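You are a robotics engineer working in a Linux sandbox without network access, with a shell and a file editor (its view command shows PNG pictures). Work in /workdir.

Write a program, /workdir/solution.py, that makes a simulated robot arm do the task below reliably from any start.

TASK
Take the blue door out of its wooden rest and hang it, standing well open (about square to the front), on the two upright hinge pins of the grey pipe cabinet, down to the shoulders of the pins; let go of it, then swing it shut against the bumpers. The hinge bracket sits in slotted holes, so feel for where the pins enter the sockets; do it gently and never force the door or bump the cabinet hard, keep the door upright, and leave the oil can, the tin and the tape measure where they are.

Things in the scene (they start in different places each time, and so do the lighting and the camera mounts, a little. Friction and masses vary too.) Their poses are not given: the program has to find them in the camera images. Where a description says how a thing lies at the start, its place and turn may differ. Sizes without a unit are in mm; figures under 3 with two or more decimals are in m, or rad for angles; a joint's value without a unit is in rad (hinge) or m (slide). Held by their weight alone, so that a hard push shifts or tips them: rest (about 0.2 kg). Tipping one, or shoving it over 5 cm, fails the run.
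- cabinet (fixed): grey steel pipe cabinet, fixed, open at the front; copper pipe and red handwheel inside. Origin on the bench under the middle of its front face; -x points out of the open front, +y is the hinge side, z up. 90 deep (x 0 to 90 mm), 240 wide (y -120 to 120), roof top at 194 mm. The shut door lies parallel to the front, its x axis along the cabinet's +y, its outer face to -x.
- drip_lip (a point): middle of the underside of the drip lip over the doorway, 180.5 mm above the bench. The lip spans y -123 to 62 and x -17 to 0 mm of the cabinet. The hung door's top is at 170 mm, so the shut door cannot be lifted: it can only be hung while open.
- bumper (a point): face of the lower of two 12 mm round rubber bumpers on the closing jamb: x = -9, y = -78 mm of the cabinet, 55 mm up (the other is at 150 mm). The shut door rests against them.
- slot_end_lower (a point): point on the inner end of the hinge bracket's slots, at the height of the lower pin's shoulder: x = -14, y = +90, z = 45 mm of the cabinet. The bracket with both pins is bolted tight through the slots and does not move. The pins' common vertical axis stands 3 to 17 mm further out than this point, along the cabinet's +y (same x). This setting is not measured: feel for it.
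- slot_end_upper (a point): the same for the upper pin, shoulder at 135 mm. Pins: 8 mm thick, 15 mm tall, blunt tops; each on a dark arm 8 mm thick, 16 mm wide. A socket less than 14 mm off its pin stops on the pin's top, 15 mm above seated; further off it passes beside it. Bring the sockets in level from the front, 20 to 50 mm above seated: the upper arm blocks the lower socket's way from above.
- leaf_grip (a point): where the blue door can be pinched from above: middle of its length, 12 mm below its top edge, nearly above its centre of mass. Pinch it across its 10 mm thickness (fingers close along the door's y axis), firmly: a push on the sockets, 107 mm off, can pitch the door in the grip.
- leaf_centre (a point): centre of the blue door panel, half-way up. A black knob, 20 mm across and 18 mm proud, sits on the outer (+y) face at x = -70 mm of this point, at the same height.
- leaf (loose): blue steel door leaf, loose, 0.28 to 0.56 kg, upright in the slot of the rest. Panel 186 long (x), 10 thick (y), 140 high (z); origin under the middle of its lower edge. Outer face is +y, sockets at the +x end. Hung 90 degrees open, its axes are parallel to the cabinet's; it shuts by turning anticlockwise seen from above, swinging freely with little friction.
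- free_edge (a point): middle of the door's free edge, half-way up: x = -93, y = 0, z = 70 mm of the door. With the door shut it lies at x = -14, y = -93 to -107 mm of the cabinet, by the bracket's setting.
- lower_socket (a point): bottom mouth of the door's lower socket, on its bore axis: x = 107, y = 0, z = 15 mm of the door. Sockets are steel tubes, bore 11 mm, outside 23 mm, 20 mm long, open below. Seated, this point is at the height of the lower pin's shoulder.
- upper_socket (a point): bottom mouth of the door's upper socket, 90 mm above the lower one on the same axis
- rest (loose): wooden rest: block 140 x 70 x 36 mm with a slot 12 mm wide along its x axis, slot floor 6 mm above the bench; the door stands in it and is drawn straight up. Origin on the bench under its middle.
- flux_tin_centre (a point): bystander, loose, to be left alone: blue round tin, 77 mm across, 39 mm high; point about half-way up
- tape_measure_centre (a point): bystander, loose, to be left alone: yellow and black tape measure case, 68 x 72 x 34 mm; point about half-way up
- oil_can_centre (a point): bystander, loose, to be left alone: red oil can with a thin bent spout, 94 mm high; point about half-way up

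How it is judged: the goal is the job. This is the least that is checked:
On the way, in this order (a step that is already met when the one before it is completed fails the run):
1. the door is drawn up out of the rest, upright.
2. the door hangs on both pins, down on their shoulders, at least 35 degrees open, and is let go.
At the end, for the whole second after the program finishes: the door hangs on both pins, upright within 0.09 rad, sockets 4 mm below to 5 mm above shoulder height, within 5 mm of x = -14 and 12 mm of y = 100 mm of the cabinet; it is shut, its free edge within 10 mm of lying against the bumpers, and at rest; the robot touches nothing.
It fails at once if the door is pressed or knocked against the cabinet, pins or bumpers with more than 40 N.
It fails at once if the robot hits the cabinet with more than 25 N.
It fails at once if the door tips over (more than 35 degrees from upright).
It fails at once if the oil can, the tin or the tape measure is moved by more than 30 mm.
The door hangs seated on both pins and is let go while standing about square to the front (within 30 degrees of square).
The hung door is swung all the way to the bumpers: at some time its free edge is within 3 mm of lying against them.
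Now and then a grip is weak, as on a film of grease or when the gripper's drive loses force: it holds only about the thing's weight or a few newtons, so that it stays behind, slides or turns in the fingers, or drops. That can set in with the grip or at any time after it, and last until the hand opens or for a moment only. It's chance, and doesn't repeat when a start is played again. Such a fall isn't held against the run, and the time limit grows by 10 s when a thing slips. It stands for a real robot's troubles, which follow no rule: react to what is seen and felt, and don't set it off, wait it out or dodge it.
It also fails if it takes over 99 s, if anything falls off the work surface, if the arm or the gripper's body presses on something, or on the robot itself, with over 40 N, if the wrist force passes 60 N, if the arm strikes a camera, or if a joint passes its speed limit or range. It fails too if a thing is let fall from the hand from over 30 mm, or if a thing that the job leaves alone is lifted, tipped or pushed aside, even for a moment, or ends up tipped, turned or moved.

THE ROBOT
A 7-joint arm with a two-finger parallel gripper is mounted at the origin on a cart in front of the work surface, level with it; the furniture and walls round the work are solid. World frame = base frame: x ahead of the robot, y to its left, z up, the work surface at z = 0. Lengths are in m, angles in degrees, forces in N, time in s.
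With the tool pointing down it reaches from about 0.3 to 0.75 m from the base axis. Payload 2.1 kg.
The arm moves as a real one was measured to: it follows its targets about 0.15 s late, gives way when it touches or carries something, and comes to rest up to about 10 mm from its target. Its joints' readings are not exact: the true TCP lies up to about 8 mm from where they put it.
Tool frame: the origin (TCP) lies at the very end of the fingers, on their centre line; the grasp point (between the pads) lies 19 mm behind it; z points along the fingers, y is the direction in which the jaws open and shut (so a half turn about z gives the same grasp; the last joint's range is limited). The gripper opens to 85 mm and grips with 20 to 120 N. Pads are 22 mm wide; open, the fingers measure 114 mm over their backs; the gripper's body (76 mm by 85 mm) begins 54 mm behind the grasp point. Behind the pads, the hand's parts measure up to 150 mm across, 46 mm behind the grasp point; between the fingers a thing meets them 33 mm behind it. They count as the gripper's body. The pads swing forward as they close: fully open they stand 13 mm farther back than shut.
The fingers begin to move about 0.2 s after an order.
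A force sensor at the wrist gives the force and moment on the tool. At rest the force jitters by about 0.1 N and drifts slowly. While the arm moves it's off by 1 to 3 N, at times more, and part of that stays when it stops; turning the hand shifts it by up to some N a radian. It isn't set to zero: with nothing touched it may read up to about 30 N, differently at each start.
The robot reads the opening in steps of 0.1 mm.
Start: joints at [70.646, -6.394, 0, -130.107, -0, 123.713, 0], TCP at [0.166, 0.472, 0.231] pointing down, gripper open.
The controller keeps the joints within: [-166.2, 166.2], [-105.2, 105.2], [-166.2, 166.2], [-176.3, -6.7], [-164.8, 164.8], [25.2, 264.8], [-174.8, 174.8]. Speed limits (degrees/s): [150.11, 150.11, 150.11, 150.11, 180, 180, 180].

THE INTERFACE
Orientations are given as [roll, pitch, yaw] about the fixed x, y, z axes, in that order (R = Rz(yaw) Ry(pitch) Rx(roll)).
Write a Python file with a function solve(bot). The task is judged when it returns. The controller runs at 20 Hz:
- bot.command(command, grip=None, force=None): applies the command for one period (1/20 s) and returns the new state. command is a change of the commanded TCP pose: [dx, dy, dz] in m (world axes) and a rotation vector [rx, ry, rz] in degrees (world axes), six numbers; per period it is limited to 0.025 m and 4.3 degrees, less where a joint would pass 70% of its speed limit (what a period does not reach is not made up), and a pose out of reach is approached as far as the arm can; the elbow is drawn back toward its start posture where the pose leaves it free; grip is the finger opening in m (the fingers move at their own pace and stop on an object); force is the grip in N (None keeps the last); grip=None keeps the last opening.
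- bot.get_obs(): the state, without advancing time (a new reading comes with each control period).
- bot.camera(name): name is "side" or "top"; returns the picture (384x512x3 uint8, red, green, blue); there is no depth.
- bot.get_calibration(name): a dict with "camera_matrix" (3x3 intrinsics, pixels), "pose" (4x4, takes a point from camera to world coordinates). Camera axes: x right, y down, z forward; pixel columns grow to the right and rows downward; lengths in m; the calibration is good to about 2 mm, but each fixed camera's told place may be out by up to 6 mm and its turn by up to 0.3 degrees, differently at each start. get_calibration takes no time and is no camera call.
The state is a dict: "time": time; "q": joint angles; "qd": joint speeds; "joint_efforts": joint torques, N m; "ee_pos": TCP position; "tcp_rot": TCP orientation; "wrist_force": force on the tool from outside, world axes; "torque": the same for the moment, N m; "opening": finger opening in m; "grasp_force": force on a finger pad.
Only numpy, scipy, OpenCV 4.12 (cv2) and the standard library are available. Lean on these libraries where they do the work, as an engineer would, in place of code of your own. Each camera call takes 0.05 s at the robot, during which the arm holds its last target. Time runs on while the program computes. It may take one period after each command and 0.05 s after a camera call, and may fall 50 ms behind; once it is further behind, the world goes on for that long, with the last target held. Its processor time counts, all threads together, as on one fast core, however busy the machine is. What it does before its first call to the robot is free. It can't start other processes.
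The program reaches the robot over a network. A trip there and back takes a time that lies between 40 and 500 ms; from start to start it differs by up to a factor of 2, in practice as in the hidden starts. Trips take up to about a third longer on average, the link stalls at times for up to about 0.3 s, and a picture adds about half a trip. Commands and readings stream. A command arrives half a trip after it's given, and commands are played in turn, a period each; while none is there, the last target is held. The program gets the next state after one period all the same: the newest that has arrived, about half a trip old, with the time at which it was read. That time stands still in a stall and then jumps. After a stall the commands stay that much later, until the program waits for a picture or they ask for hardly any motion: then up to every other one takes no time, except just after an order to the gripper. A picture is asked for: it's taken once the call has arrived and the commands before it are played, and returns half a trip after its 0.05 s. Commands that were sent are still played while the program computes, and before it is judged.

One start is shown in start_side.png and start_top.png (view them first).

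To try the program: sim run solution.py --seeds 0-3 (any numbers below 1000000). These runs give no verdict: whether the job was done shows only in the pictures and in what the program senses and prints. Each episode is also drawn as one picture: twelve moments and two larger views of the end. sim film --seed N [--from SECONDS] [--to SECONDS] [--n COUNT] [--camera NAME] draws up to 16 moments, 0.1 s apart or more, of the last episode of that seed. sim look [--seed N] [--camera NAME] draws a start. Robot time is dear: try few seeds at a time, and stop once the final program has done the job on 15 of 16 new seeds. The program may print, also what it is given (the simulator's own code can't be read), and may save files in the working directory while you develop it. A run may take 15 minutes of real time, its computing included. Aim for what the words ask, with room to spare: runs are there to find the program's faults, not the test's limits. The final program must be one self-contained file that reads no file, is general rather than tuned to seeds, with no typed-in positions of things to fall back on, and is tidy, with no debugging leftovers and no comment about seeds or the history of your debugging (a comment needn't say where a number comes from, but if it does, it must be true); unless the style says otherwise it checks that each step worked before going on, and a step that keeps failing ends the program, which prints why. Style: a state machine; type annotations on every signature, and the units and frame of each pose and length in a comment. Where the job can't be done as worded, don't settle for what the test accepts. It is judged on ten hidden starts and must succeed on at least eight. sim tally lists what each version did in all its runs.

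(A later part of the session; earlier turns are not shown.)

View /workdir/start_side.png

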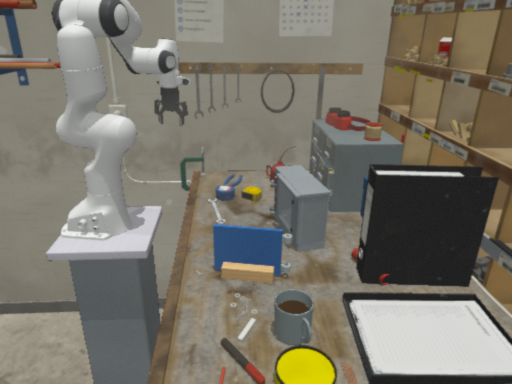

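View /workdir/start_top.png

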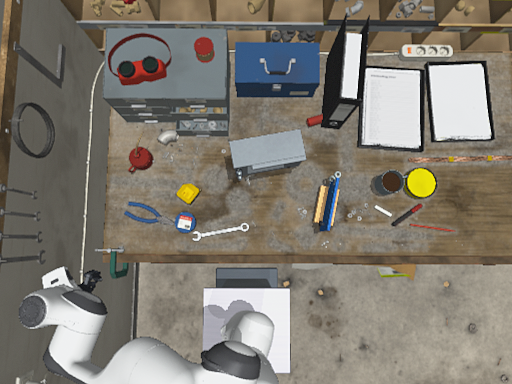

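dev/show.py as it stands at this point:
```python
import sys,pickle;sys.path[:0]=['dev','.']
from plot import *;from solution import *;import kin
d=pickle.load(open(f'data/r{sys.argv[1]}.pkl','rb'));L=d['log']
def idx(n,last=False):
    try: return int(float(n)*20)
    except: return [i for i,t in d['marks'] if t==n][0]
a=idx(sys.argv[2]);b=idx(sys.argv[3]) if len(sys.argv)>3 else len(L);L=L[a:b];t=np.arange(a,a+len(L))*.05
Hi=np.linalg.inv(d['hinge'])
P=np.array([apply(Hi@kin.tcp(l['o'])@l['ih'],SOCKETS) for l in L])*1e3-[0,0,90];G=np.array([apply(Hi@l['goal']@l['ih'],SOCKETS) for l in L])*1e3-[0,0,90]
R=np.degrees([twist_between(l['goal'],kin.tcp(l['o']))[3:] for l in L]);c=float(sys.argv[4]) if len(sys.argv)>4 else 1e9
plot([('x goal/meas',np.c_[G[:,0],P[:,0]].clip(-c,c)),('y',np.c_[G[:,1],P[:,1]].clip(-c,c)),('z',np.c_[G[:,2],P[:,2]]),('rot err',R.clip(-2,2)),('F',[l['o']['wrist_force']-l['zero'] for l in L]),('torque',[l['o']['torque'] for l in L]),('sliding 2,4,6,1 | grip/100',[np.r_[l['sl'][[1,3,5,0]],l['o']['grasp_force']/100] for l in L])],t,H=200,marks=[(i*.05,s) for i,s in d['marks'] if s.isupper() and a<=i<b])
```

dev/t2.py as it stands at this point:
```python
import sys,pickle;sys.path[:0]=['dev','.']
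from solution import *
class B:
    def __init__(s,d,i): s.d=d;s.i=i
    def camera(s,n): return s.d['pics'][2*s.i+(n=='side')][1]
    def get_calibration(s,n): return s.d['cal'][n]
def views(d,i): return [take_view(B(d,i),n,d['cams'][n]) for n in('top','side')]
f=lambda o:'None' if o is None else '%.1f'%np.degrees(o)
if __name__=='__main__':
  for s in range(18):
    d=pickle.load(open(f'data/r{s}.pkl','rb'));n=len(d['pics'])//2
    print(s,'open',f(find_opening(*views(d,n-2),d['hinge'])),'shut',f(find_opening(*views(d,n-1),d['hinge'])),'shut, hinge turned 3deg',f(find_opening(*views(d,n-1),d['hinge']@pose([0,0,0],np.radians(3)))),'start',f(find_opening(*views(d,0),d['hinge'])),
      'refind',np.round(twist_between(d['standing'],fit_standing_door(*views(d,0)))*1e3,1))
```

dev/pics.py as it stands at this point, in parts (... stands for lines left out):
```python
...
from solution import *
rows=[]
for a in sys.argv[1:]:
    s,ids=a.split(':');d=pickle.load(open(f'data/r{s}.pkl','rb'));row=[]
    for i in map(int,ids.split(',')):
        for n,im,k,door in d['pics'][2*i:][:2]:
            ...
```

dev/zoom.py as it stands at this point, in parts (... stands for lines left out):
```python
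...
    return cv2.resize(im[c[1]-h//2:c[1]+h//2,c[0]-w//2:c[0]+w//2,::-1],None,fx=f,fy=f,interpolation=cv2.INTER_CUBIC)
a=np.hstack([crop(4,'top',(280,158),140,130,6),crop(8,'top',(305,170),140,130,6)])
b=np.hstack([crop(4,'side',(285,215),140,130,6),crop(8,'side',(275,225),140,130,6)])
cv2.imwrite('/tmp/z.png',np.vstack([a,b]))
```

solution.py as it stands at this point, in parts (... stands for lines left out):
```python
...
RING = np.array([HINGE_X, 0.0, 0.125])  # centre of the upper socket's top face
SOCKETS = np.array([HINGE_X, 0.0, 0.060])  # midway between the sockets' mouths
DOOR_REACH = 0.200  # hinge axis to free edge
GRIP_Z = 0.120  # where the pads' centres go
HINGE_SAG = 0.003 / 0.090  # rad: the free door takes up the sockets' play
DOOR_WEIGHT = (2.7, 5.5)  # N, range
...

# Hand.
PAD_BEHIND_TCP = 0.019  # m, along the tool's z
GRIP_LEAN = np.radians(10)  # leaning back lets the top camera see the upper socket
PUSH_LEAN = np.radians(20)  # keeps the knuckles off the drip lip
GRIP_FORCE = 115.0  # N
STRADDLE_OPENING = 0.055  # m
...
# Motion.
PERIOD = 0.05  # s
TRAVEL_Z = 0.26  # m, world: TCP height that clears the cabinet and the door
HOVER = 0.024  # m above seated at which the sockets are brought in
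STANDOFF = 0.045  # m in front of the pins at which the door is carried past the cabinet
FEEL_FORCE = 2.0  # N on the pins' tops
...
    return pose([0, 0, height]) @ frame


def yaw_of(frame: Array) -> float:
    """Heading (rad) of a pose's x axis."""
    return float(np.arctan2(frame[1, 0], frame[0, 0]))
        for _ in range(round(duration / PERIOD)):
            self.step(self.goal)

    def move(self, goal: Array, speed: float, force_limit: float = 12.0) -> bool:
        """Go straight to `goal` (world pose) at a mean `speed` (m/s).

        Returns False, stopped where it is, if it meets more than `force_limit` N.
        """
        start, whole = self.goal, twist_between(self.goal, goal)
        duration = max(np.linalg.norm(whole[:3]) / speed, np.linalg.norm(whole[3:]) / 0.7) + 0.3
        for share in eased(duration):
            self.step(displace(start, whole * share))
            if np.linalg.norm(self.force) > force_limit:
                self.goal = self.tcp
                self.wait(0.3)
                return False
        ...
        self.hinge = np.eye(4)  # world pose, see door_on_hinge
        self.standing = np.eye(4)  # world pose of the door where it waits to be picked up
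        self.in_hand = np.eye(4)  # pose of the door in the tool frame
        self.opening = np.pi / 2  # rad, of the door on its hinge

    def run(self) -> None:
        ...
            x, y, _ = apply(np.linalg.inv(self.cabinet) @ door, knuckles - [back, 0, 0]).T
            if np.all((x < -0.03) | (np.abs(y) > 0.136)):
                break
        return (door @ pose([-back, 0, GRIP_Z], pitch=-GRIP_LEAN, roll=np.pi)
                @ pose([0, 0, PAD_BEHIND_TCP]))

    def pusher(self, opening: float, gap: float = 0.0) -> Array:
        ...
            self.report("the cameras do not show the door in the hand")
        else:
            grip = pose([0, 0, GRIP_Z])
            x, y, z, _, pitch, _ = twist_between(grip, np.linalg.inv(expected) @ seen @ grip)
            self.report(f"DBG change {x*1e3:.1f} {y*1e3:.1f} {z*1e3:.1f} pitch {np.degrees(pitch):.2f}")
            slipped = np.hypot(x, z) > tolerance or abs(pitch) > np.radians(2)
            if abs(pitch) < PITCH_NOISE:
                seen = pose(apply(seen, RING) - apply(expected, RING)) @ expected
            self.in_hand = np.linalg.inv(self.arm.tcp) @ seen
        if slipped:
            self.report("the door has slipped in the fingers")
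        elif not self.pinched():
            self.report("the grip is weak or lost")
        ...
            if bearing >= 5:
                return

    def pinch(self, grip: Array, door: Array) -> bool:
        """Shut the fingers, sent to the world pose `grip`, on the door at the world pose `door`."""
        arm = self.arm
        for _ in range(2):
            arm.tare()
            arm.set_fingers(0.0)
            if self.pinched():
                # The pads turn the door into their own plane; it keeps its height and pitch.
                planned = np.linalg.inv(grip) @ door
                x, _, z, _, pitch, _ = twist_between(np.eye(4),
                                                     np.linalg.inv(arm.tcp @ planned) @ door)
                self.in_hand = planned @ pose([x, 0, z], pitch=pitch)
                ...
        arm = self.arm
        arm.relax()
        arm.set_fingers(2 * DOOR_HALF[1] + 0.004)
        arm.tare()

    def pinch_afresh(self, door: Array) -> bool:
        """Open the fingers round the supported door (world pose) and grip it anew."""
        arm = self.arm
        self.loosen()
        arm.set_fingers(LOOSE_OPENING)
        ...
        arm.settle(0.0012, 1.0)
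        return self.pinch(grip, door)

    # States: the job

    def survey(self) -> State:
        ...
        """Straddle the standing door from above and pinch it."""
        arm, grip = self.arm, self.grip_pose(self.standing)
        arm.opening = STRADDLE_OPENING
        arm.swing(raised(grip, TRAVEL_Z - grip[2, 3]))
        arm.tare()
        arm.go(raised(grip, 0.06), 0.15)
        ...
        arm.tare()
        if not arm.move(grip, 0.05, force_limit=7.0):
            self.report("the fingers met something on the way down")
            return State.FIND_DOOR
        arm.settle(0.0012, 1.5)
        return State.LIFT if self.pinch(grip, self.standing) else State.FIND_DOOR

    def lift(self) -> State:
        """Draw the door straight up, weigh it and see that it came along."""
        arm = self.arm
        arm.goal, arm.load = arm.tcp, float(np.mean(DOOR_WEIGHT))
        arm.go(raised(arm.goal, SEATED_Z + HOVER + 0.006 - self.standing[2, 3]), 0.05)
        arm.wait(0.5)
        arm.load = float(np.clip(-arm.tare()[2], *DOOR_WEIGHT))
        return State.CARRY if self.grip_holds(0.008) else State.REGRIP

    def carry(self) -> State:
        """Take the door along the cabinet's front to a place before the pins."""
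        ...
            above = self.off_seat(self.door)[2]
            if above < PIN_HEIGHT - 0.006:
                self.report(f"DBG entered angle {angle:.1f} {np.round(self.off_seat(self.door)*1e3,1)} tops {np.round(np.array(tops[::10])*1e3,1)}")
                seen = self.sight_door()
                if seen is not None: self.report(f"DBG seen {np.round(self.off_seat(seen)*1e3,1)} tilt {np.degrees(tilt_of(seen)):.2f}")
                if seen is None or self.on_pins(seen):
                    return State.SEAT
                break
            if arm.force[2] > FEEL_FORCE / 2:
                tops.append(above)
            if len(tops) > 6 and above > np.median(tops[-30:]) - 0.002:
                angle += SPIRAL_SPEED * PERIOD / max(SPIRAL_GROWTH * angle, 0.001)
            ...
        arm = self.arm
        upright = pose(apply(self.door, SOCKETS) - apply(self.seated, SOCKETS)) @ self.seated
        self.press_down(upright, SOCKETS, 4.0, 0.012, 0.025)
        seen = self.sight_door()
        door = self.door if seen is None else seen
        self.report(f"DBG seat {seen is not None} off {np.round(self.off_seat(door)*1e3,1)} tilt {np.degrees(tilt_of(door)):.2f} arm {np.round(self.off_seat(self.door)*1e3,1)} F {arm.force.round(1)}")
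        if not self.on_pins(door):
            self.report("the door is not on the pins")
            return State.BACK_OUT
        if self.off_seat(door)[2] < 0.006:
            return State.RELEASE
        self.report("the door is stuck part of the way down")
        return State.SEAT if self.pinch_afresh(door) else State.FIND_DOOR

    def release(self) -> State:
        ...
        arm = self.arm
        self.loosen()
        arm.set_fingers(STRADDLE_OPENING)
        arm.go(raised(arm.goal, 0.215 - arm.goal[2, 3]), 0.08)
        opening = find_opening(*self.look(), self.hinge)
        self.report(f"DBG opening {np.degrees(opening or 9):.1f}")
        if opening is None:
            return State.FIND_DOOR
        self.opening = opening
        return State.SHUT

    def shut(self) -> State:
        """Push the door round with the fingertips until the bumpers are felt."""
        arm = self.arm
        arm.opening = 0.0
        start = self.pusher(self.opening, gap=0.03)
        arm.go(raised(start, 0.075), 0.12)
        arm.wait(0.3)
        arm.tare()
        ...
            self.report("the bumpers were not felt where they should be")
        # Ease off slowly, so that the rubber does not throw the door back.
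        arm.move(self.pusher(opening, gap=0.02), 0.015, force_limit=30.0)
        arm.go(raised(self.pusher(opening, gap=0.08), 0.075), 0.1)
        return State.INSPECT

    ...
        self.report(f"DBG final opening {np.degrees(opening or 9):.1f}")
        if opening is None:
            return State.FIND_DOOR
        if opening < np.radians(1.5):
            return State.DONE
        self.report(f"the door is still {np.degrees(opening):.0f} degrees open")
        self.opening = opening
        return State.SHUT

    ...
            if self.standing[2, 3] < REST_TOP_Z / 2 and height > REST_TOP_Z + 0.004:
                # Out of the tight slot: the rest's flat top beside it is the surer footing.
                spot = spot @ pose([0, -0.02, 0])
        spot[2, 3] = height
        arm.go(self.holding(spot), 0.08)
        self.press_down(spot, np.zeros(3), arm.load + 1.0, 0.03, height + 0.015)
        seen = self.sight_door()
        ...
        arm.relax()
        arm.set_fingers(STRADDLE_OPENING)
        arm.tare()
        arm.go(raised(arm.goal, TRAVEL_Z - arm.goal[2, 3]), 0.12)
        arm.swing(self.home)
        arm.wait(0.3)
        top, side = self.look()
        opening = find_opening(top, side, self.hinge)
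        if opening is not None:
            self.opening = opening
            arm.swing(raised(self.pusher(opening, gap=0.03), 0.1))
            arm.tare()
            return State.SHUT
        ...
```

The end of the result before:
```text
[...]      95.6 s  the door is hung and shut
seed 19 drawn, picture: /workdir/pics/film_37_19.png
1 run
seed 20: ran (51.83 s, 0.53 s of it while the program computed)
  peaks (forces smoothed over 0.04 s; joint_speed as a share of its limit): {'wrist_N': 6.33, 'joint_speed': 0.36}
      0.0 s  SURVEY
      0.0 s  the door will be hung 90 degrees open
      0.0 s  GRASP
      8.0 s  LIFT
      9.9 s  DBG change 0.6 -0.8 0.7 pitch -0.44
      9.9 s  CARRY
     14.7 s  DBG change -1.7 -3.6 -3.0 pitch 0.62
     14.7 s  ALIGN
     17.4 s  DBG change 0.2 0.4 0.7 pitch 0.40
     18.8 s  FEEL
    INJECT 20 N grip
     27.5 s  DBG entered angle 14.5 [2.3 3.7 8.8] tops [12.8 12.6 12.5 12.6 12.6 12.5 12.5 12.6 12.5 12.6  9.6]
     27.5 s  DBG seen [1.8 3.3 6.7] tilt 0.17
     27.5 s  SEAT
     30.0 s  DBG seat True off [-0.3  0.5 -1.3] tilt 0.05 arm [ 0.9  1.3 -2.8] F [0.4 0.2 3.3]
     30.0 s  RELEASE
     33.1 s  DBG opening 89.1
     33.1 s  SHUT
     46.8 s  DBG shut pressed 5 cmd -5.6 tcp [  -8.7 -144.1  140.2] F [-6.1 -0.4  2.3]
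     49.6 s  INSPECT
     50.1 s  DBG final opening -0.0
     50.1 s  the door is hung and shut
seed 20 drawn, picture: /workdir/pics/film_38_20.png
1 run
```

```bash
cd /workdir; python3 dev/show.py 18 20 28; cat > dev/t3.py <<'E'
import sys;sys.path[:0]=['dev','.']
from t2 import *
rows=[]
for s in (19,12,1,5):
    d=pickle.load(open(f'data/r{s}.pkl','rb'));n=len(d['pics'])//2;row=[]
    for i in (0,n-1):
        for v in views(d,i):
            c=v.project(d['standing'][:3,3]+[0,0,.04]).astype(int)-50
            im=cv2.resize(v.image[c[1]:c[1]+100,c[0]:c[0]+100,::-1],None,fx=3.5,fy=3.5,interpolation=2).clip(0,255).astype(np.uint8)
            D=pickle.load(open(f'data/r{s}.pkl','rb'));st=fit_standing_door(*views(d,0))
            u=(v.project(apply(st,[[-.07,-.035,.036],[.07,-.035,.036],[.07,.035,.036],[-.07,.035,.036]]))-c+.5)*3.5
            cv2.polylines(im,[u.astype(np.int32)],True,(0,0,255));row.append(im)
    rows.append(np.hstack(row))
cv2.imwrite('/tmp/z.png',np.vstack(rows))
E
sed -i "s/d\['standing'\]\[:3,3\]+/fit_standing_door(*views(d,0))[:3,3]+/" dev/t3.py; python3 dev/t3.py
```

View /tmp/p.png

View /tmp/z.png

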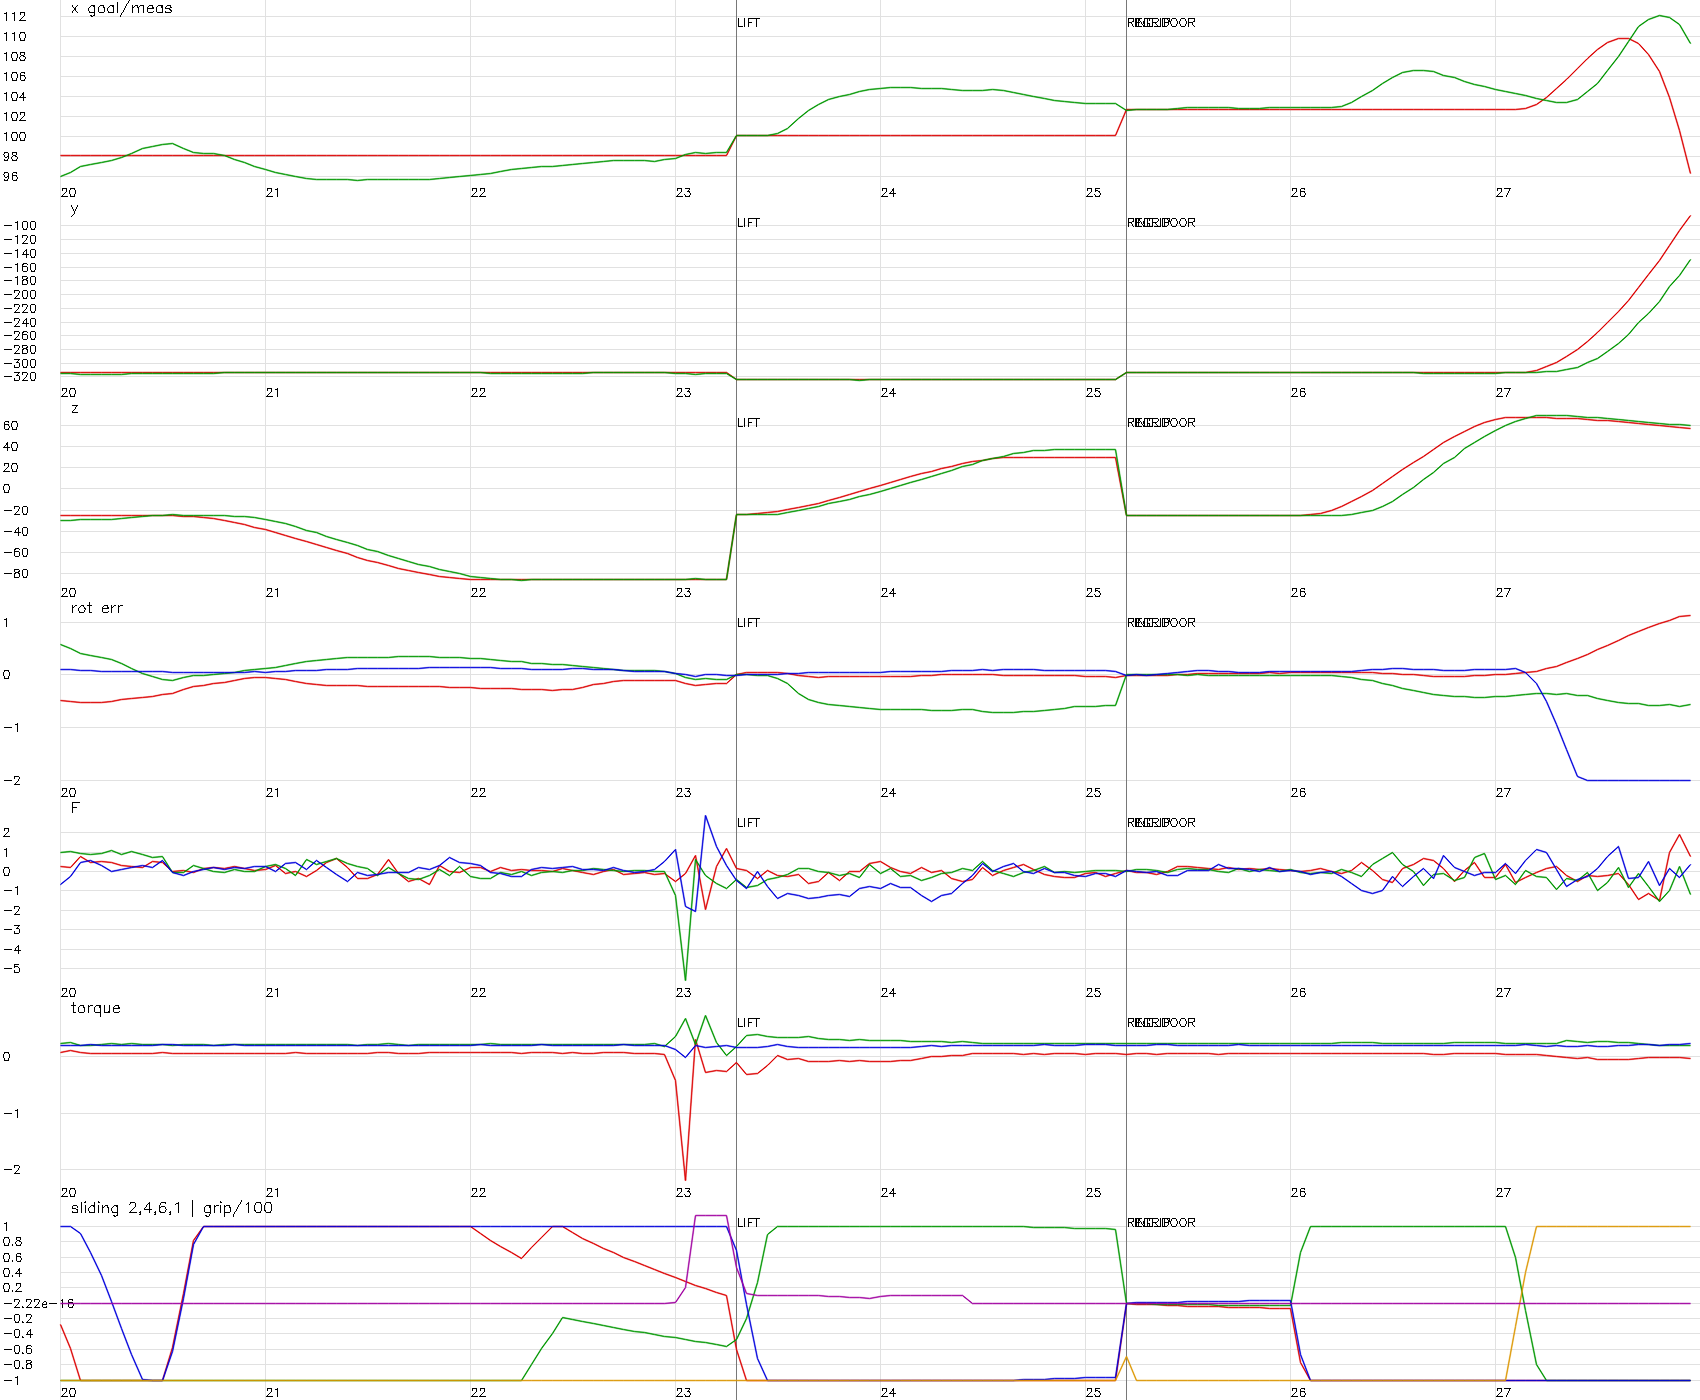

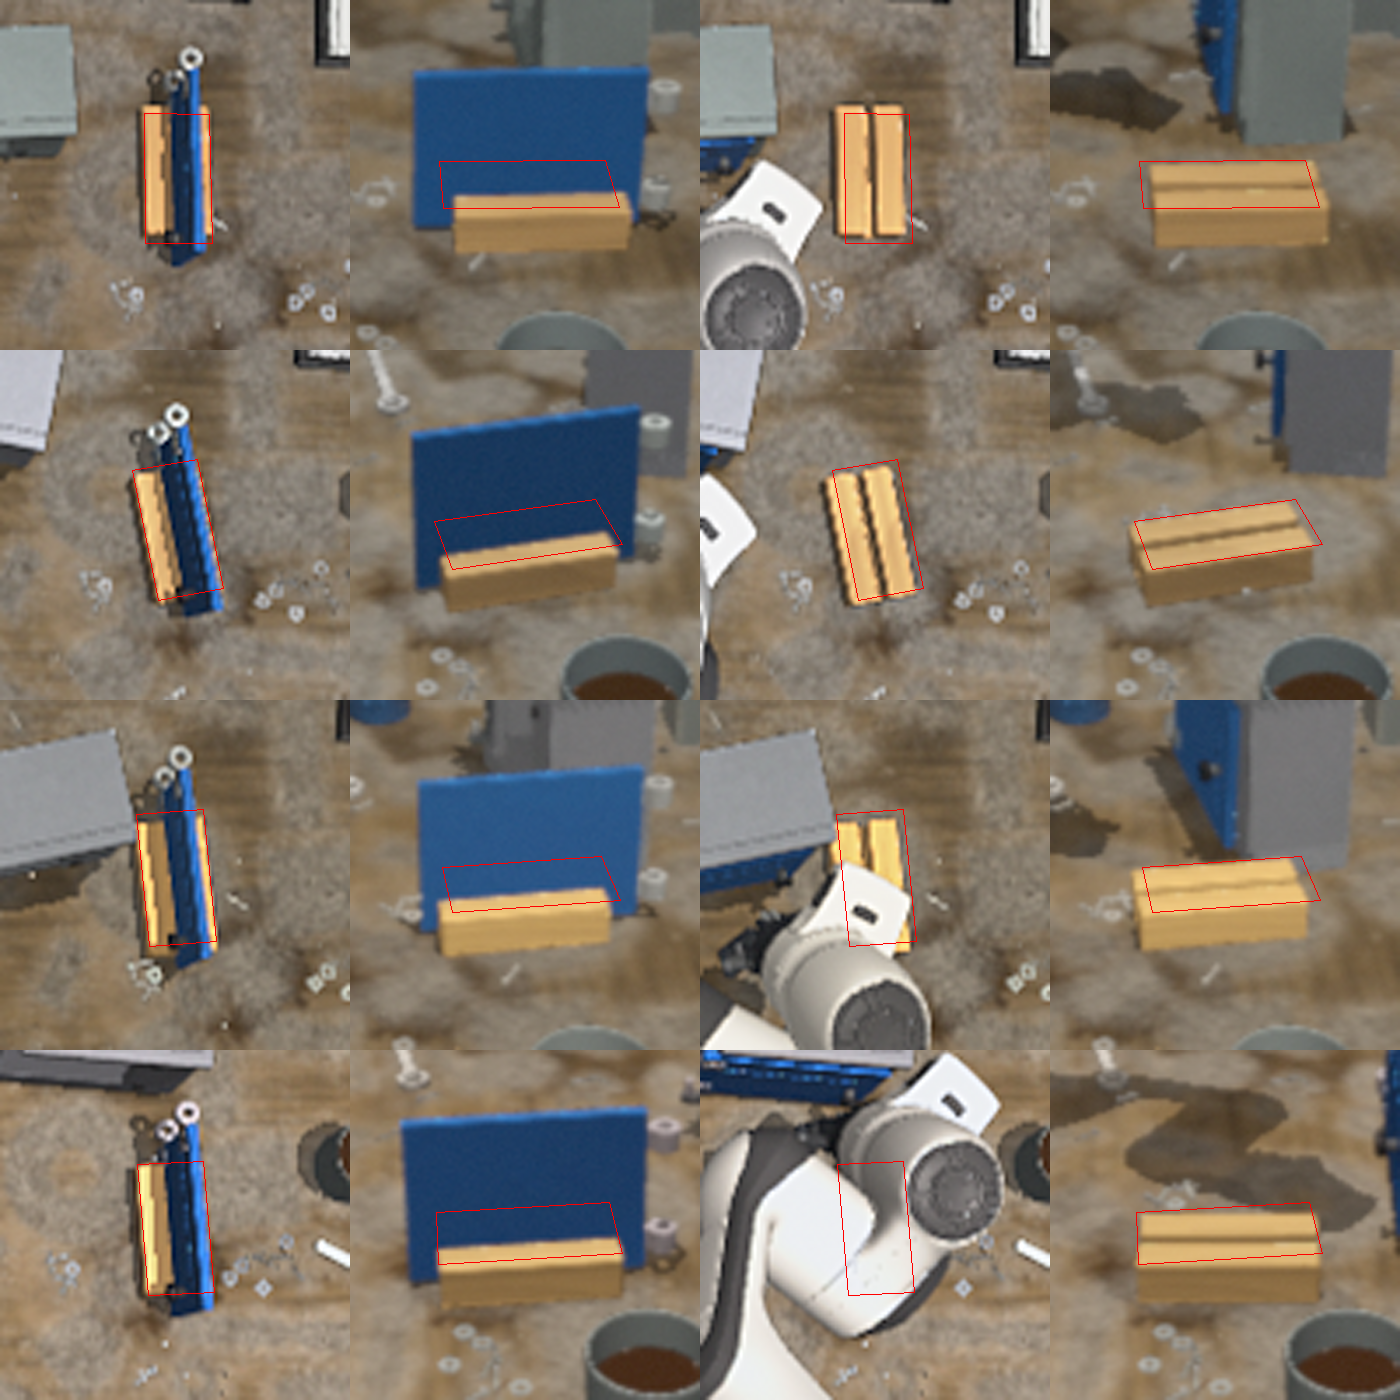

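```bash
cd /workdir; python3 - <<'E'
import re
s=open('solution.py').read()
def R(a,b):
    global s
    assert s.count(a)==1,(s.count(a),a)
    s=s.replace(a,b)
s=re.sub(r'.*DBG.*\n','',s)
R("GRIP_Z = 0.120","GRIP_Z = 0.122")
R('''GRIP_LEAN = np.radians(10)  # leaning back lets the top camera see the upper socket
''','''# The hand leans back so that the top camera sees the upper socket past the wrist: the
# farther the hinge is from the base (m), the more (rad).
GRIP_LEAN = ((0.56, 0.66), np.radians([10, 14]))
''')
R('''        return (door @ pose([-back, 0, GRIP_Z], pitch=-GRIP_LEAN, roll=np.pi)
                @ pose([0, 0, PAD_BEHIND_TCP]))''','''        lean = np.interp(np.hypot(*self.hinge[:2, 3]), *GRIP_LEAN)
        return (door @ pose([-back, -self.side_error, GRIP_Z], pitch=-lean, roll=np.pi)
                @ pose([0, 0, PAD_BEHIND_TCP]))''')
R('''        self.opening = np.pi / 2 ''','''        self.side_error = 0.0  # m, door's y: how far the cameras put the hand from the joints
        self.opening = np.pi / 2 ''')
R('''            x, y, z, _, pitch, _ = twist_between(grip''','''            x, _, z, _, pitch, _ = twist_between(grip''')
R('''            self.in_hand = np.linalg.inv(self.arm.tcp) @ seen
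        if slipped:''','''            self.in_hand = np.linalg.inv(self.arm.tcp) @ seen
            self.side_error = -np.linalg.inv(self.in_hand)[1, 3]
        if slipped:''')
# early stop of a move
R('''    def move(self, goal: Array, speed: float, force_limit: float = 12.0) -> bool:
        """Go straight to `goal` (world pose) at a mean `speed` (m/s).

        Returns False, stopped where it is, if it meets more than `force_limit` N.
        """''','''    def move(self, goal: Array, speed: float, force_limit: float,
             as_long_as: Callable[[], bool] | None = None) -> bool:
        """Go straight to `goal` (world pose) at a mean `speed` (m/s).

        Returns False, stopped where it is, if it meets more than `force_limit` N or
        `as_long_as` ceases to hold.
        """''')
R("            if np.linalg.norm(self.force) > force_limit:\n","            if np.linalg.norm(self.force) > force_limit or (as_long_as and not as_long_as()):\n")
R('''        arm.go(raised(arm.goal, SEATED_Z + HOVER + 0.006 - self.standing[2, 3]), 0.05)
        arm.wait(0.5)
        arm.load = float(np.clip(-arm.tare()[2], *DOOR_WEIGHT))
        return State.CARRY if self.grip_holds(0.008) else State.REGRIP
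''','''        lifted = arm.move(raised(arm.goal, CARRY_Z - self.standing[2, 3]), 0.05,
                          force_limit=18.0, as_long_as=self.pinched)
        arm.wait(0.5)
        arm.load = float(np.clip(-arm.tare()[2], *DOOR_WEIGHT))
        if self.grip_holds(0.008) and lifted:
            return State.CARRY
        if abs(self.door[2, 3] - self.standing[2, 3]) > 0.004 or tilt_of(self.door) > np.radians(3):
            return State.REGRIP
        self.report("the door has stayed behind")
        self.standing = pose(self.door[:3, 3], yaw_of(self.door))
        arm.relax()
        arm.set_fingers(STRADDLE_OPENING)
        arm.tare()
        arm.go(raised(arm.goal, TRAVEL_Z - arm.goal[2, 3]), 0.15)
        return State.GRASP
''')
R("HOVER = 0.024","CLEAR_Z = 0.215  # m, world: TCP height that clears the hung door\nCARRY_Z = 0.060  # m, world: lower edge of the lifted door, clear of the rest and the tin\nHOVER = 0.024")
R("raised(arm.goal, 0.215 - arm.goal[2, 3])","at_height(arm.goal, CLEAR_Z)")
R("raised(start, 0.075)","at_height(start, CLEAR_Z)")
R("raised(self.pusher(opening, gap=0.08), 0.075)","at_height(self.pusher(opening, gap=0.08), CLEAR_Z)")
R("raised(self.pusher(opening, gap=0.03), 0.1)","at_height(self.pusher(opening, gap=0.03), TRAVEL_Z)")
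R("raised(grip, TRAVEL_Z - grip[2, 3])","at_height(grip, TRAVEL_Z)")
s=s.replace("raised(arm.goal, TRAVEL_Z - arm.goal[2, 3])","at_height(arm.goal, TRAVEL_Z)")
R('''def yaw_of(''','''def at_height(frame: Array, z: float) -> Array:
    """A world pose moved up or down to the height `z` (m)."""
    return raised(frame, z - frame[2, 3])


def yaw_of(''')
R('''        spot[2, 3] = height
''','''        spot = at_height(spot, height)
''')
# gentle closing
R('''            arm.tare()
            arm.set_fingers(0.0)
''','''            arm.tare()
            while arm.opening > 2 * DOOR_HALF[1]:  # slowly, as one pad may arrive first
                arm.opening -= 0.07 * PERIOD
                arm.wait(PERIOD)
            arm.set_fingers(0.0)
''')
a=s.index('    def pinch_afresh');b=s.index('    # States: the job')
s=s[:a]+'''    def pinch_afresh(self) -> bool:
        """Let the supported door settle between the fingers, see how it stands and grip it anew."""
        arm = self.arm
        self.loosen()
        seen = self.sight_door()
        if seen is None:
            return False
        self.standing = pose(seen[:3, 3], yaw_of(seen)) if tilt_of(seen) < PITCH_NOISE else seen
        self.side_error = -apply(np.linalg.inv(self.standing), arm.tcp[:3, 3])[1]
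        arm.set_fingers(LOOSE_OPENING)
        grip = self.grip_pose(self.standing)
        if not arm.move(grip, 0.04, force_limit=7.0):
            return False
        arm.settle(0.0012, 1.0)
        return self.pinch(grip)

'''+s[b:]
R('''    def pinch(self, grip: Array, door: Array) -> bool:
        """Shut the fingers, sent to the world pose `grip`, on the door at the world pose `door`."""
        arm = self.arm
''','''    def pinch(self, grip: Array) -> bool:
        """Shut the fingers, sent to the world pose `grip`, on the standing door."""
        arm, door = self.arm, self.standing
''')
R("self.pinch(grip, self.standing)","self.pinch(grip)")
R("self.pinch_afresh(door)","self.pinch_afresh()")
R('''        seen = self.sight_door()
        if seen is None or self.hand_empty():
            return State.FIND_DOOR
        level = tilt_of(seen) < PITCH_NOISE
        self.standing = pose(seen[:3, 3], yaw_of(seen)) if level else seen
        return State.LIFT if self.pinch_afresh(self.standing) else State.FIND_DOOR
''','''        return State.LIFT if self.pinch_afresh() else State.FIND_DOOR
''')
R('''        if opening is not None:
            self.opening = opening
            arm.swing''','''        if opening is not None and find_ring(top, door_on_hinge(self.hinge, opening), 0.006) is not None:
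            self.opening = opening
            arm.swing''')
R('''        if self.off_seat(door)[2] < 0.006:
            return State.RELEASE
''','''        height = self.off_seat(door)[2]
        if height < 0.006:
            self.report(f"seated within {abs(height) * 1000:.1f} mm, bearing {arm.force[2]:.1f} N")
            return State.RELEASE
''')
R('''            return State.FIND_DOOR
        self.opening = opening
        return State.SHUT

    def shut''','''            return State.FIND_DOOR
        self.report(f"the door hangs by itself, {np.degrees(opening):.0f} degrees open")
        self.opening = opening
        return State.SHUT

    def shut''')
R('''        if opening < np.radians(1.5):
            return State.DONE
        self.report(f"the door is still {np.degrees(opening):.0f} degrees open")
''','''        self.report(f"the free edge is seen {opening * DOOR_REACH * 1000:.1f} mm from shut")
        if opening < np.radians(1.5):
            return State.DONE
''')
open('solution.py','w').write(s)
E
awk 'length>100{print FILENAME": "FNR": "length}' solution.py; sed -n '/^class State/,$p' solution.py
```

```text
solution.py: 79: 101
solution.py: 381: 101
solution.py: 431: 102
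solution.py: 498: 101
solution.py: 1095: 105
class State(Enum):
    SURVEY = auto()
    GRASP = auto()
    LIFT = auto()
    CARRY = auto()
    ALIGN = auto()
    FEEL = auto()
    SEAT = auto()
    RELEASE = auto()
    SHUT = auto()
    INSPECT = auto()
    BACK_OUT = auto()
    REGRIP = auto()
    FIND_DOOR = auto()
    DONE = auto()


class DoorHanger:
    """The state machine: each state's method does a step, checks it and names the next state."""

    MAX_VISITS = 4

    def __init__(self, bot: Any) -> None:
        self.bot = bot
        self.arm = Arm(bot)
        self.home = self.arm.tcp  # world pose from which the arm hides nothing
        self.cameras: dict[str, Array] = {}  # refined poses, camera to world
        self.cabinet = np.eye(4)  # world pose
        self.hinge = np.eye(4)  # world pose, see door_on_hinge
        self.standing = np.eye(4)  # world pose of the door where it waits to be picked up
        self.in_hand = np.eye(4)  # pose of the door in the tool frame
        self.side_error = 0.0  # m, door's y: how far the cameras put the hand from the joints
        self.opening = np.pi / 2  # rad, of the door on its hinge

    def run(self) -> None:
        steps: dict[State, Callable[[], State]] = {
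            State.SURVEY: self.survey, State.GRASP: self.grasp, State.LIFT: self.lift,
            State.CARRY: self.carry, State.ALIGN: self.align, State.FEEL: self.feel,
            State.SEAT: self.seat, State.RELEASE: self.release, State.SHUT: self.shut,
            State.INSPECT: self.inspect, State.BACK_OUT: self.back_out,
            State.REGRIP: self.regrip, State.FIND_DOOR: self.find_door}
        visits = dict.fromkeys(steps, 0)
        state = State.SURVEY
        while state is not State.DONE:
            visits[state] += 1
            if visits[state] > self.MAX_VISITS:
                raise Failure(f"{state.name} keeps failing")
            self.report(state.name)
            state = steps[state]()
        self.report("the door is hung and shut")

    # Poses

    @property
    def door(self) -> Array:
        """World pose of the held door by the joints' readings."""
        return self.arm.tcp @ self.in_hand

    @property
    def seated(self) -> Array:
        """World pose the door should have on the pins."""
        return door_on_hinge(self.hinge, self.opening)

    def holding(self, door: Array) -> Array:
        """World pose of the TCP that puts the held door at the world pose `door`."""
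        return door @ np.linalg.inv(self.in_hand)

    def before_pins(self, distance: float) -> Array:
        """World pose of the door at hover height, `distance` m in front of the pins."""
        return pose(-distance * self.cabinet[:3, 0]) @ raised(self.seated, HOVER)

    def off_seat(self, door: Array) -> Array:
        """Where the sockets are from seated (m, cabinet axes) for a world pose of the door."""
        return (apply(door, SOCKETS) - apply(self.seated, SOCKETS)) @ self.cabinet[:3, :3]

    def on_pins(self, door: Array) -> bool:
        """Whether a world pose of the door has the pins inside the sockets."""
        x, y, z = self.off_seat(door)
        return bool(np.hypot(x, y) < 0.008 and -0.005 < z < PIN_HEIGHT - 0.002
                    and tilt_of(door) < np.radians(3.2))

    def grip_pose(self, door: Array) -> Array:
        """World pose of the TCP for pinching the door, off centre if the cabinet is in the way."""
        knuckles = np.array([[x, y, 0] for x in (-0.03, 0.012)
                             for y in (-0.068, 0.068)])  # m, door frame
        for back in np.arange(0, 0.041, 0.005):
            x, y, _ = apply(np.linalg.inv(self.cabinet) @ door, knuckles - [back, 0, 0]).T
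            if np.all((x < -0.03) | (np.abs(y) > 0.136)):
                break
        lean = np.interp(np.hypot(*self.hinge[:2, 3]), *GRIP_LEAN)
        return (door @ pose([-back, -self.side_error, GRIP_Z], pitch=-lean, roll=np.pi)
                @ pose([0, 0, PAD_BEHIND_TCP]))

    def pusher(self, opening: float, gap: float = 0.0) -> Array:
        """World pose of the TCP with the shut fingers `gap` m off the door's outer face."""
        touch = [-0.035, DOOR_HALF[1] + 0.0105 + gap, 0.110]  # m, door frame: clear of the knob
        return door_on_hinge(self.hinge, opening) @ pose(touch, -np.pi / 2, -PUSH_LEAN, np.pi)

    # Sensing

    def report(self, text: str) -> None:
        print(f"{self.arm.state['time']:5.1f} s  {text}")

    def look(self) -> tuple[View, View]:
        """The top and side views."""
        return (take_view(self.bot, "top", self.cameras.get("top")),
                take_view(self.bot, "side", self.cameras.get("side")))

    def hand_empty(self) -> bool:
        """Whether the fingers have shut on nothing."""
        return self.arm.state["opening"] < 0.005

    def pinched(self) -> bool:
        """Whether the fingers are shut on the panel with their full force."""
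        state = self.arm.state
        return 0.005 < state["opening"] < 0.014 and state["grasp_force"] > GRIP_FORCE / 2

    def sight_door(self) -> Array | None:
        """World pose of the door between the fingers by the cameras, or None if not seen."""
        return find_held_door(*self.look(), self.cabinet, self.door)

    def grip_holds(self, tolerance: float) -> bool:
        """Measure the door in the hand afresh; False if the grip is weak or it has slipped.

        `tolerance` (m) is how far the door may be from where it is expected.
        """
        expected, seen = self.door, self.sight_door()
        slipped = False
        if seen is None:
            self.report("the cameras do not show the door in the hand")
        else:
            grip = pose([0, 0, GRIP_Z])
            x, _, z, _, pitch, _ = twist_between(grip, np.linalg.inv(expected) @ seen @ grip)
            slipped = np.hypot(x, z) > tolerance or abs(pitch) > np.radians(2)
            if abs(pitch) < PITCH_NOISE:
                seen = pose(apply(seen, RING) - apply(expected, RING)) @ expected
            self.in_hand = np.linalg.inv(self.arm.tcp) @ seen
            self.side_error = -np.linalg.inv(self.in_hand)[1, 3]
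        if slipped:
            self.report("the door has slipped in the fingers")
        elif not self.pinched():
            self.report("the grip is weak or lost")
        return self.pinched() and not slipped

    # Moves

    def lower(self, height: float, force: float, speed: float) -> float:
        """Next goal height (m) when coming down at up to `speed` m/s to press with `force` N."""
        return height - speed * PERIOD * float(np.clip(1 - self.arm.force[2] / force, -1, 1))

    def press_down(self, door: Array, support: Array, force: float, speed: float,
                   depth: float) -> None:
        """Lower the door from the world pose `door` until it bears `force` N on something.

        `support` (m, door frame) is where it should land, within `depth` m at `speed` m/s.
        """
        height, bearing = 0.0, 0
        for _ in range(round((depth / speed + 1.5) / PERIOD)):
            height = max(self.lower(height, force, speed), -depth)
            self.arm.step(self.holding(raised(door, height)), support=apply(self.door, support))
            bearing = bearing + 1 if self.arm.force[2] > 0.75 * force else 0
            if bearing >= 5:
                return

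    def pinch(self, grip: Array) -> bool:
        """Shut the fingers, sent to the world pose `grip`, on the standing door."""
        arm, door = self.arm, self.standing
        for _ in range(2):
            arm.tare()
            while arm.opening > 2 * DOOR_HALF[1]:  # slowly, as one pad may arrive first
                arm.opening -= 0.07 * PERIOD
                arm.wait(PERIOD)
            arm.set_fingers(0.0)
            if self.pinched():
                # The pads turn the door into their own plane; it keeps its height and pitch.
                planned = np.linalg.inv(grip) @ door
                x, _, z, _, pitch, _ = twist_between(np.eye(4),
                                                     np.linalg.inv(arm.tcp @ planned) @ door)
                self.in_hand = planned @ pose([x, 0, z], pitch=pitch)
                return True
            self.report("the grip is not firm")
            arm.set_fingers(LOOSE_OPENING)
        return False

    def loosen(self) -> None:
        """Let go of the supported door, with the fingers at first close enough to steady it."""
        arm = self.arm
        arm.relax()
        arm.set_fingers(2 * DOOR_HALF[1] + 0.004)
        arm.tare()

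    def pinch_afresh(self) -> bool:
        """Let the supported door settle between the fingers, see how it stands and grip it anew."""
        arm = self.arm
        self.loosen()
        seen = self.sight_door()
        if seen is None:
            return False
        self.standing = pose(seen[:3, 3], yaw_of(seen)) if tilt_of(seen) < PITCH_NOISE else seen
        self.side_error = -apply(np.linalg.inv(self.standing), arm.tcp[:3, 3])[1]
        arm.set_fingers(LOOSE_OPENING)
        grip = self.grip_pose(self.standing)
        if not arm.move(grip, 0.04, force_limit=7.0):
            return False
        arm.settle(0.0012, 1.0)
        return self.pinch(grip)

    # States: the job

    def survey(self) -> State:
        """Find the cabinet, the pins, the door and what stands in its way."""
        self.cabinet, self.standing, top, side = fit_scene(*self.look())
        self.cameras = {"top": top.pose, "side": side.pose}
        self.hinge = find_hinge(top, self.cabinet)
        self.opening = choose_opening(top, self.hinge)
        self.report(f"the door will be hung {np.degrees(self.opening):.0f} degrees open")
        return State.GRASP

    def grasp(self) -> State:
        """Straddle the standing door from above and pinch it."""
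        arm, grip = self.arm, self.grip_pose(self.standing)
        arm.opening = STRADDLE_OPENING
        arm.swing(at_height(grip, TRAVEL_Z))
        arm.tare()
        arm.go(raised(grip, 0.06), 0.15)
        arm.settle(0.002, 1.0)
        arm.tare()
        if not arm.move(grip, 0.05, force_limit=7.0):
            self.report("the fingers met something on the way down")
            return State.FIND_DOOR
        arm.settle(0.0012, 1.5)
        return State.LIFT if self.pinch(grip) else State.FIND_DOOR

    def lift(self) -> State:
        """Draw the door straight up, weigh it and see that it came along."""
        arm = self.arm
        arm.goal, arm.load = arm.tcp, float(np.mean(DOOR_WEIGHT))
        lifted = arm.move(raised(arm.goal, CARRY_Z - self.standing[2, 3]), 0.05,
                          force_limit=18.0, as_long_as=self.pinched)
        arm.wait(0.5)
        arm.load = float(np.clip(-arm.tare()[2], *DOOR_WEIGHT))
        if self.grip_holds(0.008) and lifted:
            return State.CARRY
        if abs(self.door[2, 3] - self.standing[2, 3]) > 0.004 or tilt_of(self.door) > np.radians(3):
            return State.REGRIP
        self.report("the door has stayed behind")
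        self.standing = pose(self.door[:3, 3], yaw_of(self.door))
        arm.relax()
        arm.set_fingers(STRADDLE_OPENING)
        arm.tare()
        arm.go(at_height(arm.goal, TRAVEL_Z), 0.15)
        return State.GRASP

    def carry(self) -> State:
        """Take the door along the cabinet's front to a place before the pins."""
        arm = self.arm
        too_far_in = self.off_seat(self.door)[0] + STANDOFF
        if too_far_in > 0.005:
            arm.go(pose(-too_far_in * self.cabinet[:3, 0]) @ arm.goal, 0.12)
        arm.go(self.holding(self.before_pins(STANDOFF)), 0.15)
        arm.settle(0.002, 1.0)
        arm.tare()
        return State.ALIGN if self.grip_holds(0.008) else State.REGRIP

    def align(self) -> State:
        """Bring the sockets in level and put the upper one over its pin by sight."""
        arm = self.arm
        arm.go(self.holding(self.before_pins(0.022)), 0.05)
        if not arm.move(self.holding(self.before_pins(0.002)), 0.025, force_limit=6.0):
            self.report("the sockets met something on the way in")
            return State.BACK_OUT
        arm.settle(0.001, 1.0)
        if not self.grip_holds(0.004):
            return State.BACK_OUT
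        arm.tare()
        arm.go(self.holding(self.before_pins(0.0)), 0.02)
        arm.settle(0.0005, 1.5)
        return State.FEEL

    def feel(self) -> State:
        """Come down on the pins and slide over their tops in a spiral until they enter."""
        arm = self.arm
        height, angle = HOVER, 0.0  # m above seated, rad along the spiral
        centre = np.zeros(3)  # m, world axes: the spiral's middle from the pins as seen
        tops: list[float] = []  # m above seated at which the sockets bore on the pins
        for _ in range(round(FEEL_TIME / PERIOD)):
            above = self.off_seat(self.door)[2]
            if above < PIN_HEIGHT - 0.006:
                seen = self.sight_door()
                if seen is None or self.on_pins(seen):
                    return State.SEAT
                break
            if arm.force[2] > FEEL_FORCE / 2:
                tops.append(above)
            if len(tops) > 6 and above > np.median(tops[-30:]) - 0.002:
                angle += SPIRAL_SPEED * PERIOD / max(SPIRAL_GROWTH * angle, 0.001)
            height = max(self.lower(height, FEEL_FORCE, 0.007), -0.005)
            # More sideways force than friction gives: the sockets rub on the cabinet's front.
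            centre += 0.004 * PERIOD * (arm.force - np.clip(arm.force, -2.5, 2.5)) * [1, 1, 0]
            offset = centre + SPIRAL_GROWTH * angle * np.array([np.cos(angle), np.sin(angle), 0])
            arm.step(self.holding(pose(offset + [0, 0, height]) @ self.seated), trim=True,
                     support=apply(self.door, SOCKETS))
            if np.linalg.norm(arm.force) > 15:
                break
        self.report("the pins did not enter")
        return State.BACK_OUT

    def seat(self) -> State:
        """Lower the door until the shoulders carry it, and see that it is down."""
        arm = self.arm
        upright = pose(apply(self.door, SOCKETS) - apply(self.seated, SOCKETS)) @ self.seated
        self.press_down(upright, SOCKETS, 4.0, 0.012, 0.025)
        seen = self.sight_door()
        door = self.door if seen is None else seen
        if not self.on_pins(door):
            self.report("the door is not on the pins")
            return State.BACK_OUT
        height = self.off_seat(door)[2]
        if height < 0.006:
            self.report(f"seated within {abs(height) * 1000:.1f} mm, bearing {arm.force[2]:.1f} N")
            return State.RELEASE
        self.report("the door is stuck part of the way down")
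        return State.SEAT if self.pinch_afresh() else State.FIND_DOOR

    def release(self) -> State:
        """Let go, rise clear of the door and see that it hangs by itself."""
        arm = self.arm
        self.loosen()
        arm.set_fingers(STRADDLE_OPENING)
        arm.go(at_height(arm.goal, CLEAR_Z), 0.08)
        opening = find_opening(*self.look(), self.hinge)
        if opening is None:
            return State.FIND_DOOR
        self.report(f"the door hangs by itself, {np.degrees(opening):.0f} degrees open")
        self.opening = opening
        return State.SHUT

    def shut(self) -> State:
        """Push the door round with the fingertips until the bumpers are felt."""
        arm = self.arm
        arm.opening = 0.0
        start = self.pusher(self.opening, gap=0.03)
        arm.go(at_height(start, CLEAR_Z), 0.12)
        arm.wait(0.3)
        arm.tare()
        if not arm.move(start, 0.08, force_limit=7.0):
            self.report("the fingers met something on the way down")
            return State.FIND_DOOR
        arm.go(self.pusher(self.opening), 0.04)
        opening, rate = self.opening, 0.0  # rad, rad/s
        landing, pressed = False, 0
        while opening > np.radians(-14) and pressed < 5:
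            if not landing and opening < np.radians(10):
                landing = True
                arm.tare()  # turning the hand has shifted the reading
            resistance = arm.force @ door_on_hinge(self.hinge, opening)[:3, 1]
            if resistance > 14:
                break
            pressed = pressed + 1 if landing and resistance > SHUT_FORCE else 0
            rate = min(rate + 0.4 * PERIOD, float(np.clip(0.9 * opening, 0.07, 0.35)))
            if not pressed:
                opening -= rate * PERIOD
            arm.step(self.pusher(opening))
        if not pressed:
            self.report("the bumpers were not felt where they should be")
        # Ease off slowly, so that the rubber does not throw the door back.
        arm.move(self.pusher(opening, gap=0.02), 0.015, force_limit=30.0)
        arm.go(at_height(self.pusher(opening, gap=0.08), CLEAR_Z), 0.1)
        return State.INSPECT

    def inspect(self) -> State:
        """See that the door has stayed shut."""
        self.arm.wait(0.5)
        opening = find_opening(*self.look(), self.hinge)
        if opening is None:
            return State.FIND_DOOR
        self.report(f"the free edge is seen {opening * DOOR_REACH * 1000:.1f} mm from shut")
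        if opening < np.radians(1.5):
            return State.DONE
        self.opening = opening
        return State.SHUT

    # States: recovery

    def back_out(self) -> State:
        """Lift the sockets off the pins and draw back, unless the door has dropped onto them."""
        arm = self.arm
        for _ in range(2):
            seen = self.sight_door()
            if self.hand_empty():
                return State.FIND_DOOR
            if seen is not None:
                self.in_hand = np.linalg.inv(arm.tcp) @ seen
                if self.on_pins(seen):
                    return State.SEAT
            rise = HOVER - self.off_seat(self.door)[2]
            if rise < 0.004:
                break
            arm.go(raised(arm.tcp, rise), 0.03)
            arm.wait(0.3)
        arm.go(pose(-0.03 * self.cabinet[:3, 0]) @ arm.goal, 0.05)
        return State.REGRIP

    def regrip(self) -> State:
        """Stand the door on its lower edge, open the hand round it and grip it anew."""
        arm = self.arm
        if self.hand_empty():
            return State.FIND_DOOR
        height = self.door[2, 3]
        if np.hypot(*self.off_seat(self.door)[:2]) < 0.08:
            # The bench is clear just inside the door's swing.
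            spot = door_on_hinge(self.hinge @ pose([-0.03, -0.03, 0]), self.opening)
        else:
            spot = pose(self.door[:3, 3], yaw_of(self.door))
            if self.standing[2, 3] < REST_TOP_Z / 2 and height > REST_TOP_Z + 0.004:
                # Out of the tight slot: the rest's flat top beside it is the surer footing.
                spot = spot @ pose([0, -0.02, 0])
        spot = at_height(spot, height)
        arm.go(self.holding(spot), 0.08)
        self.press_down(spot, np.zeros(3), arm.load + 1.0, 0.03, height + 0.015)
        return State.LIFT if self.pinch_afresh() else State.FIND_DOOR

    def find_door(self) -> State:
        """Get the empty hand out of the way and look where the door is."""
        arm = self.arm
        arm.relax()
        arm.set_fingers(STRADDLE_OPENING)
        arm.tare()
        arm.go(at_height(arm.goal, TRAVEL_Z), 0.12)
        arm.swing(self.home)
        arm.wait(0.3)
        top, side = self.look()
        opening = find_opening(top, side, self.hinge)
        if opening is not None and find_ring(top, door_on_hinge(self.hinge, opening), 0.006) is not None:
            self.opening = opening
            arm.swing(at_height(self.pusher(opening, gap=0.03), TRAVEL_Z))
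            arm.tare()
            return State.SHUT
        self.standing = fit_standing_door(top, side)
        return State.GRASP


def solve(bot: Any) -> None:
    try:
        DoorHanger(bot).run()
    except Failure as failure:
        print(f"stopped: {failure}")
```

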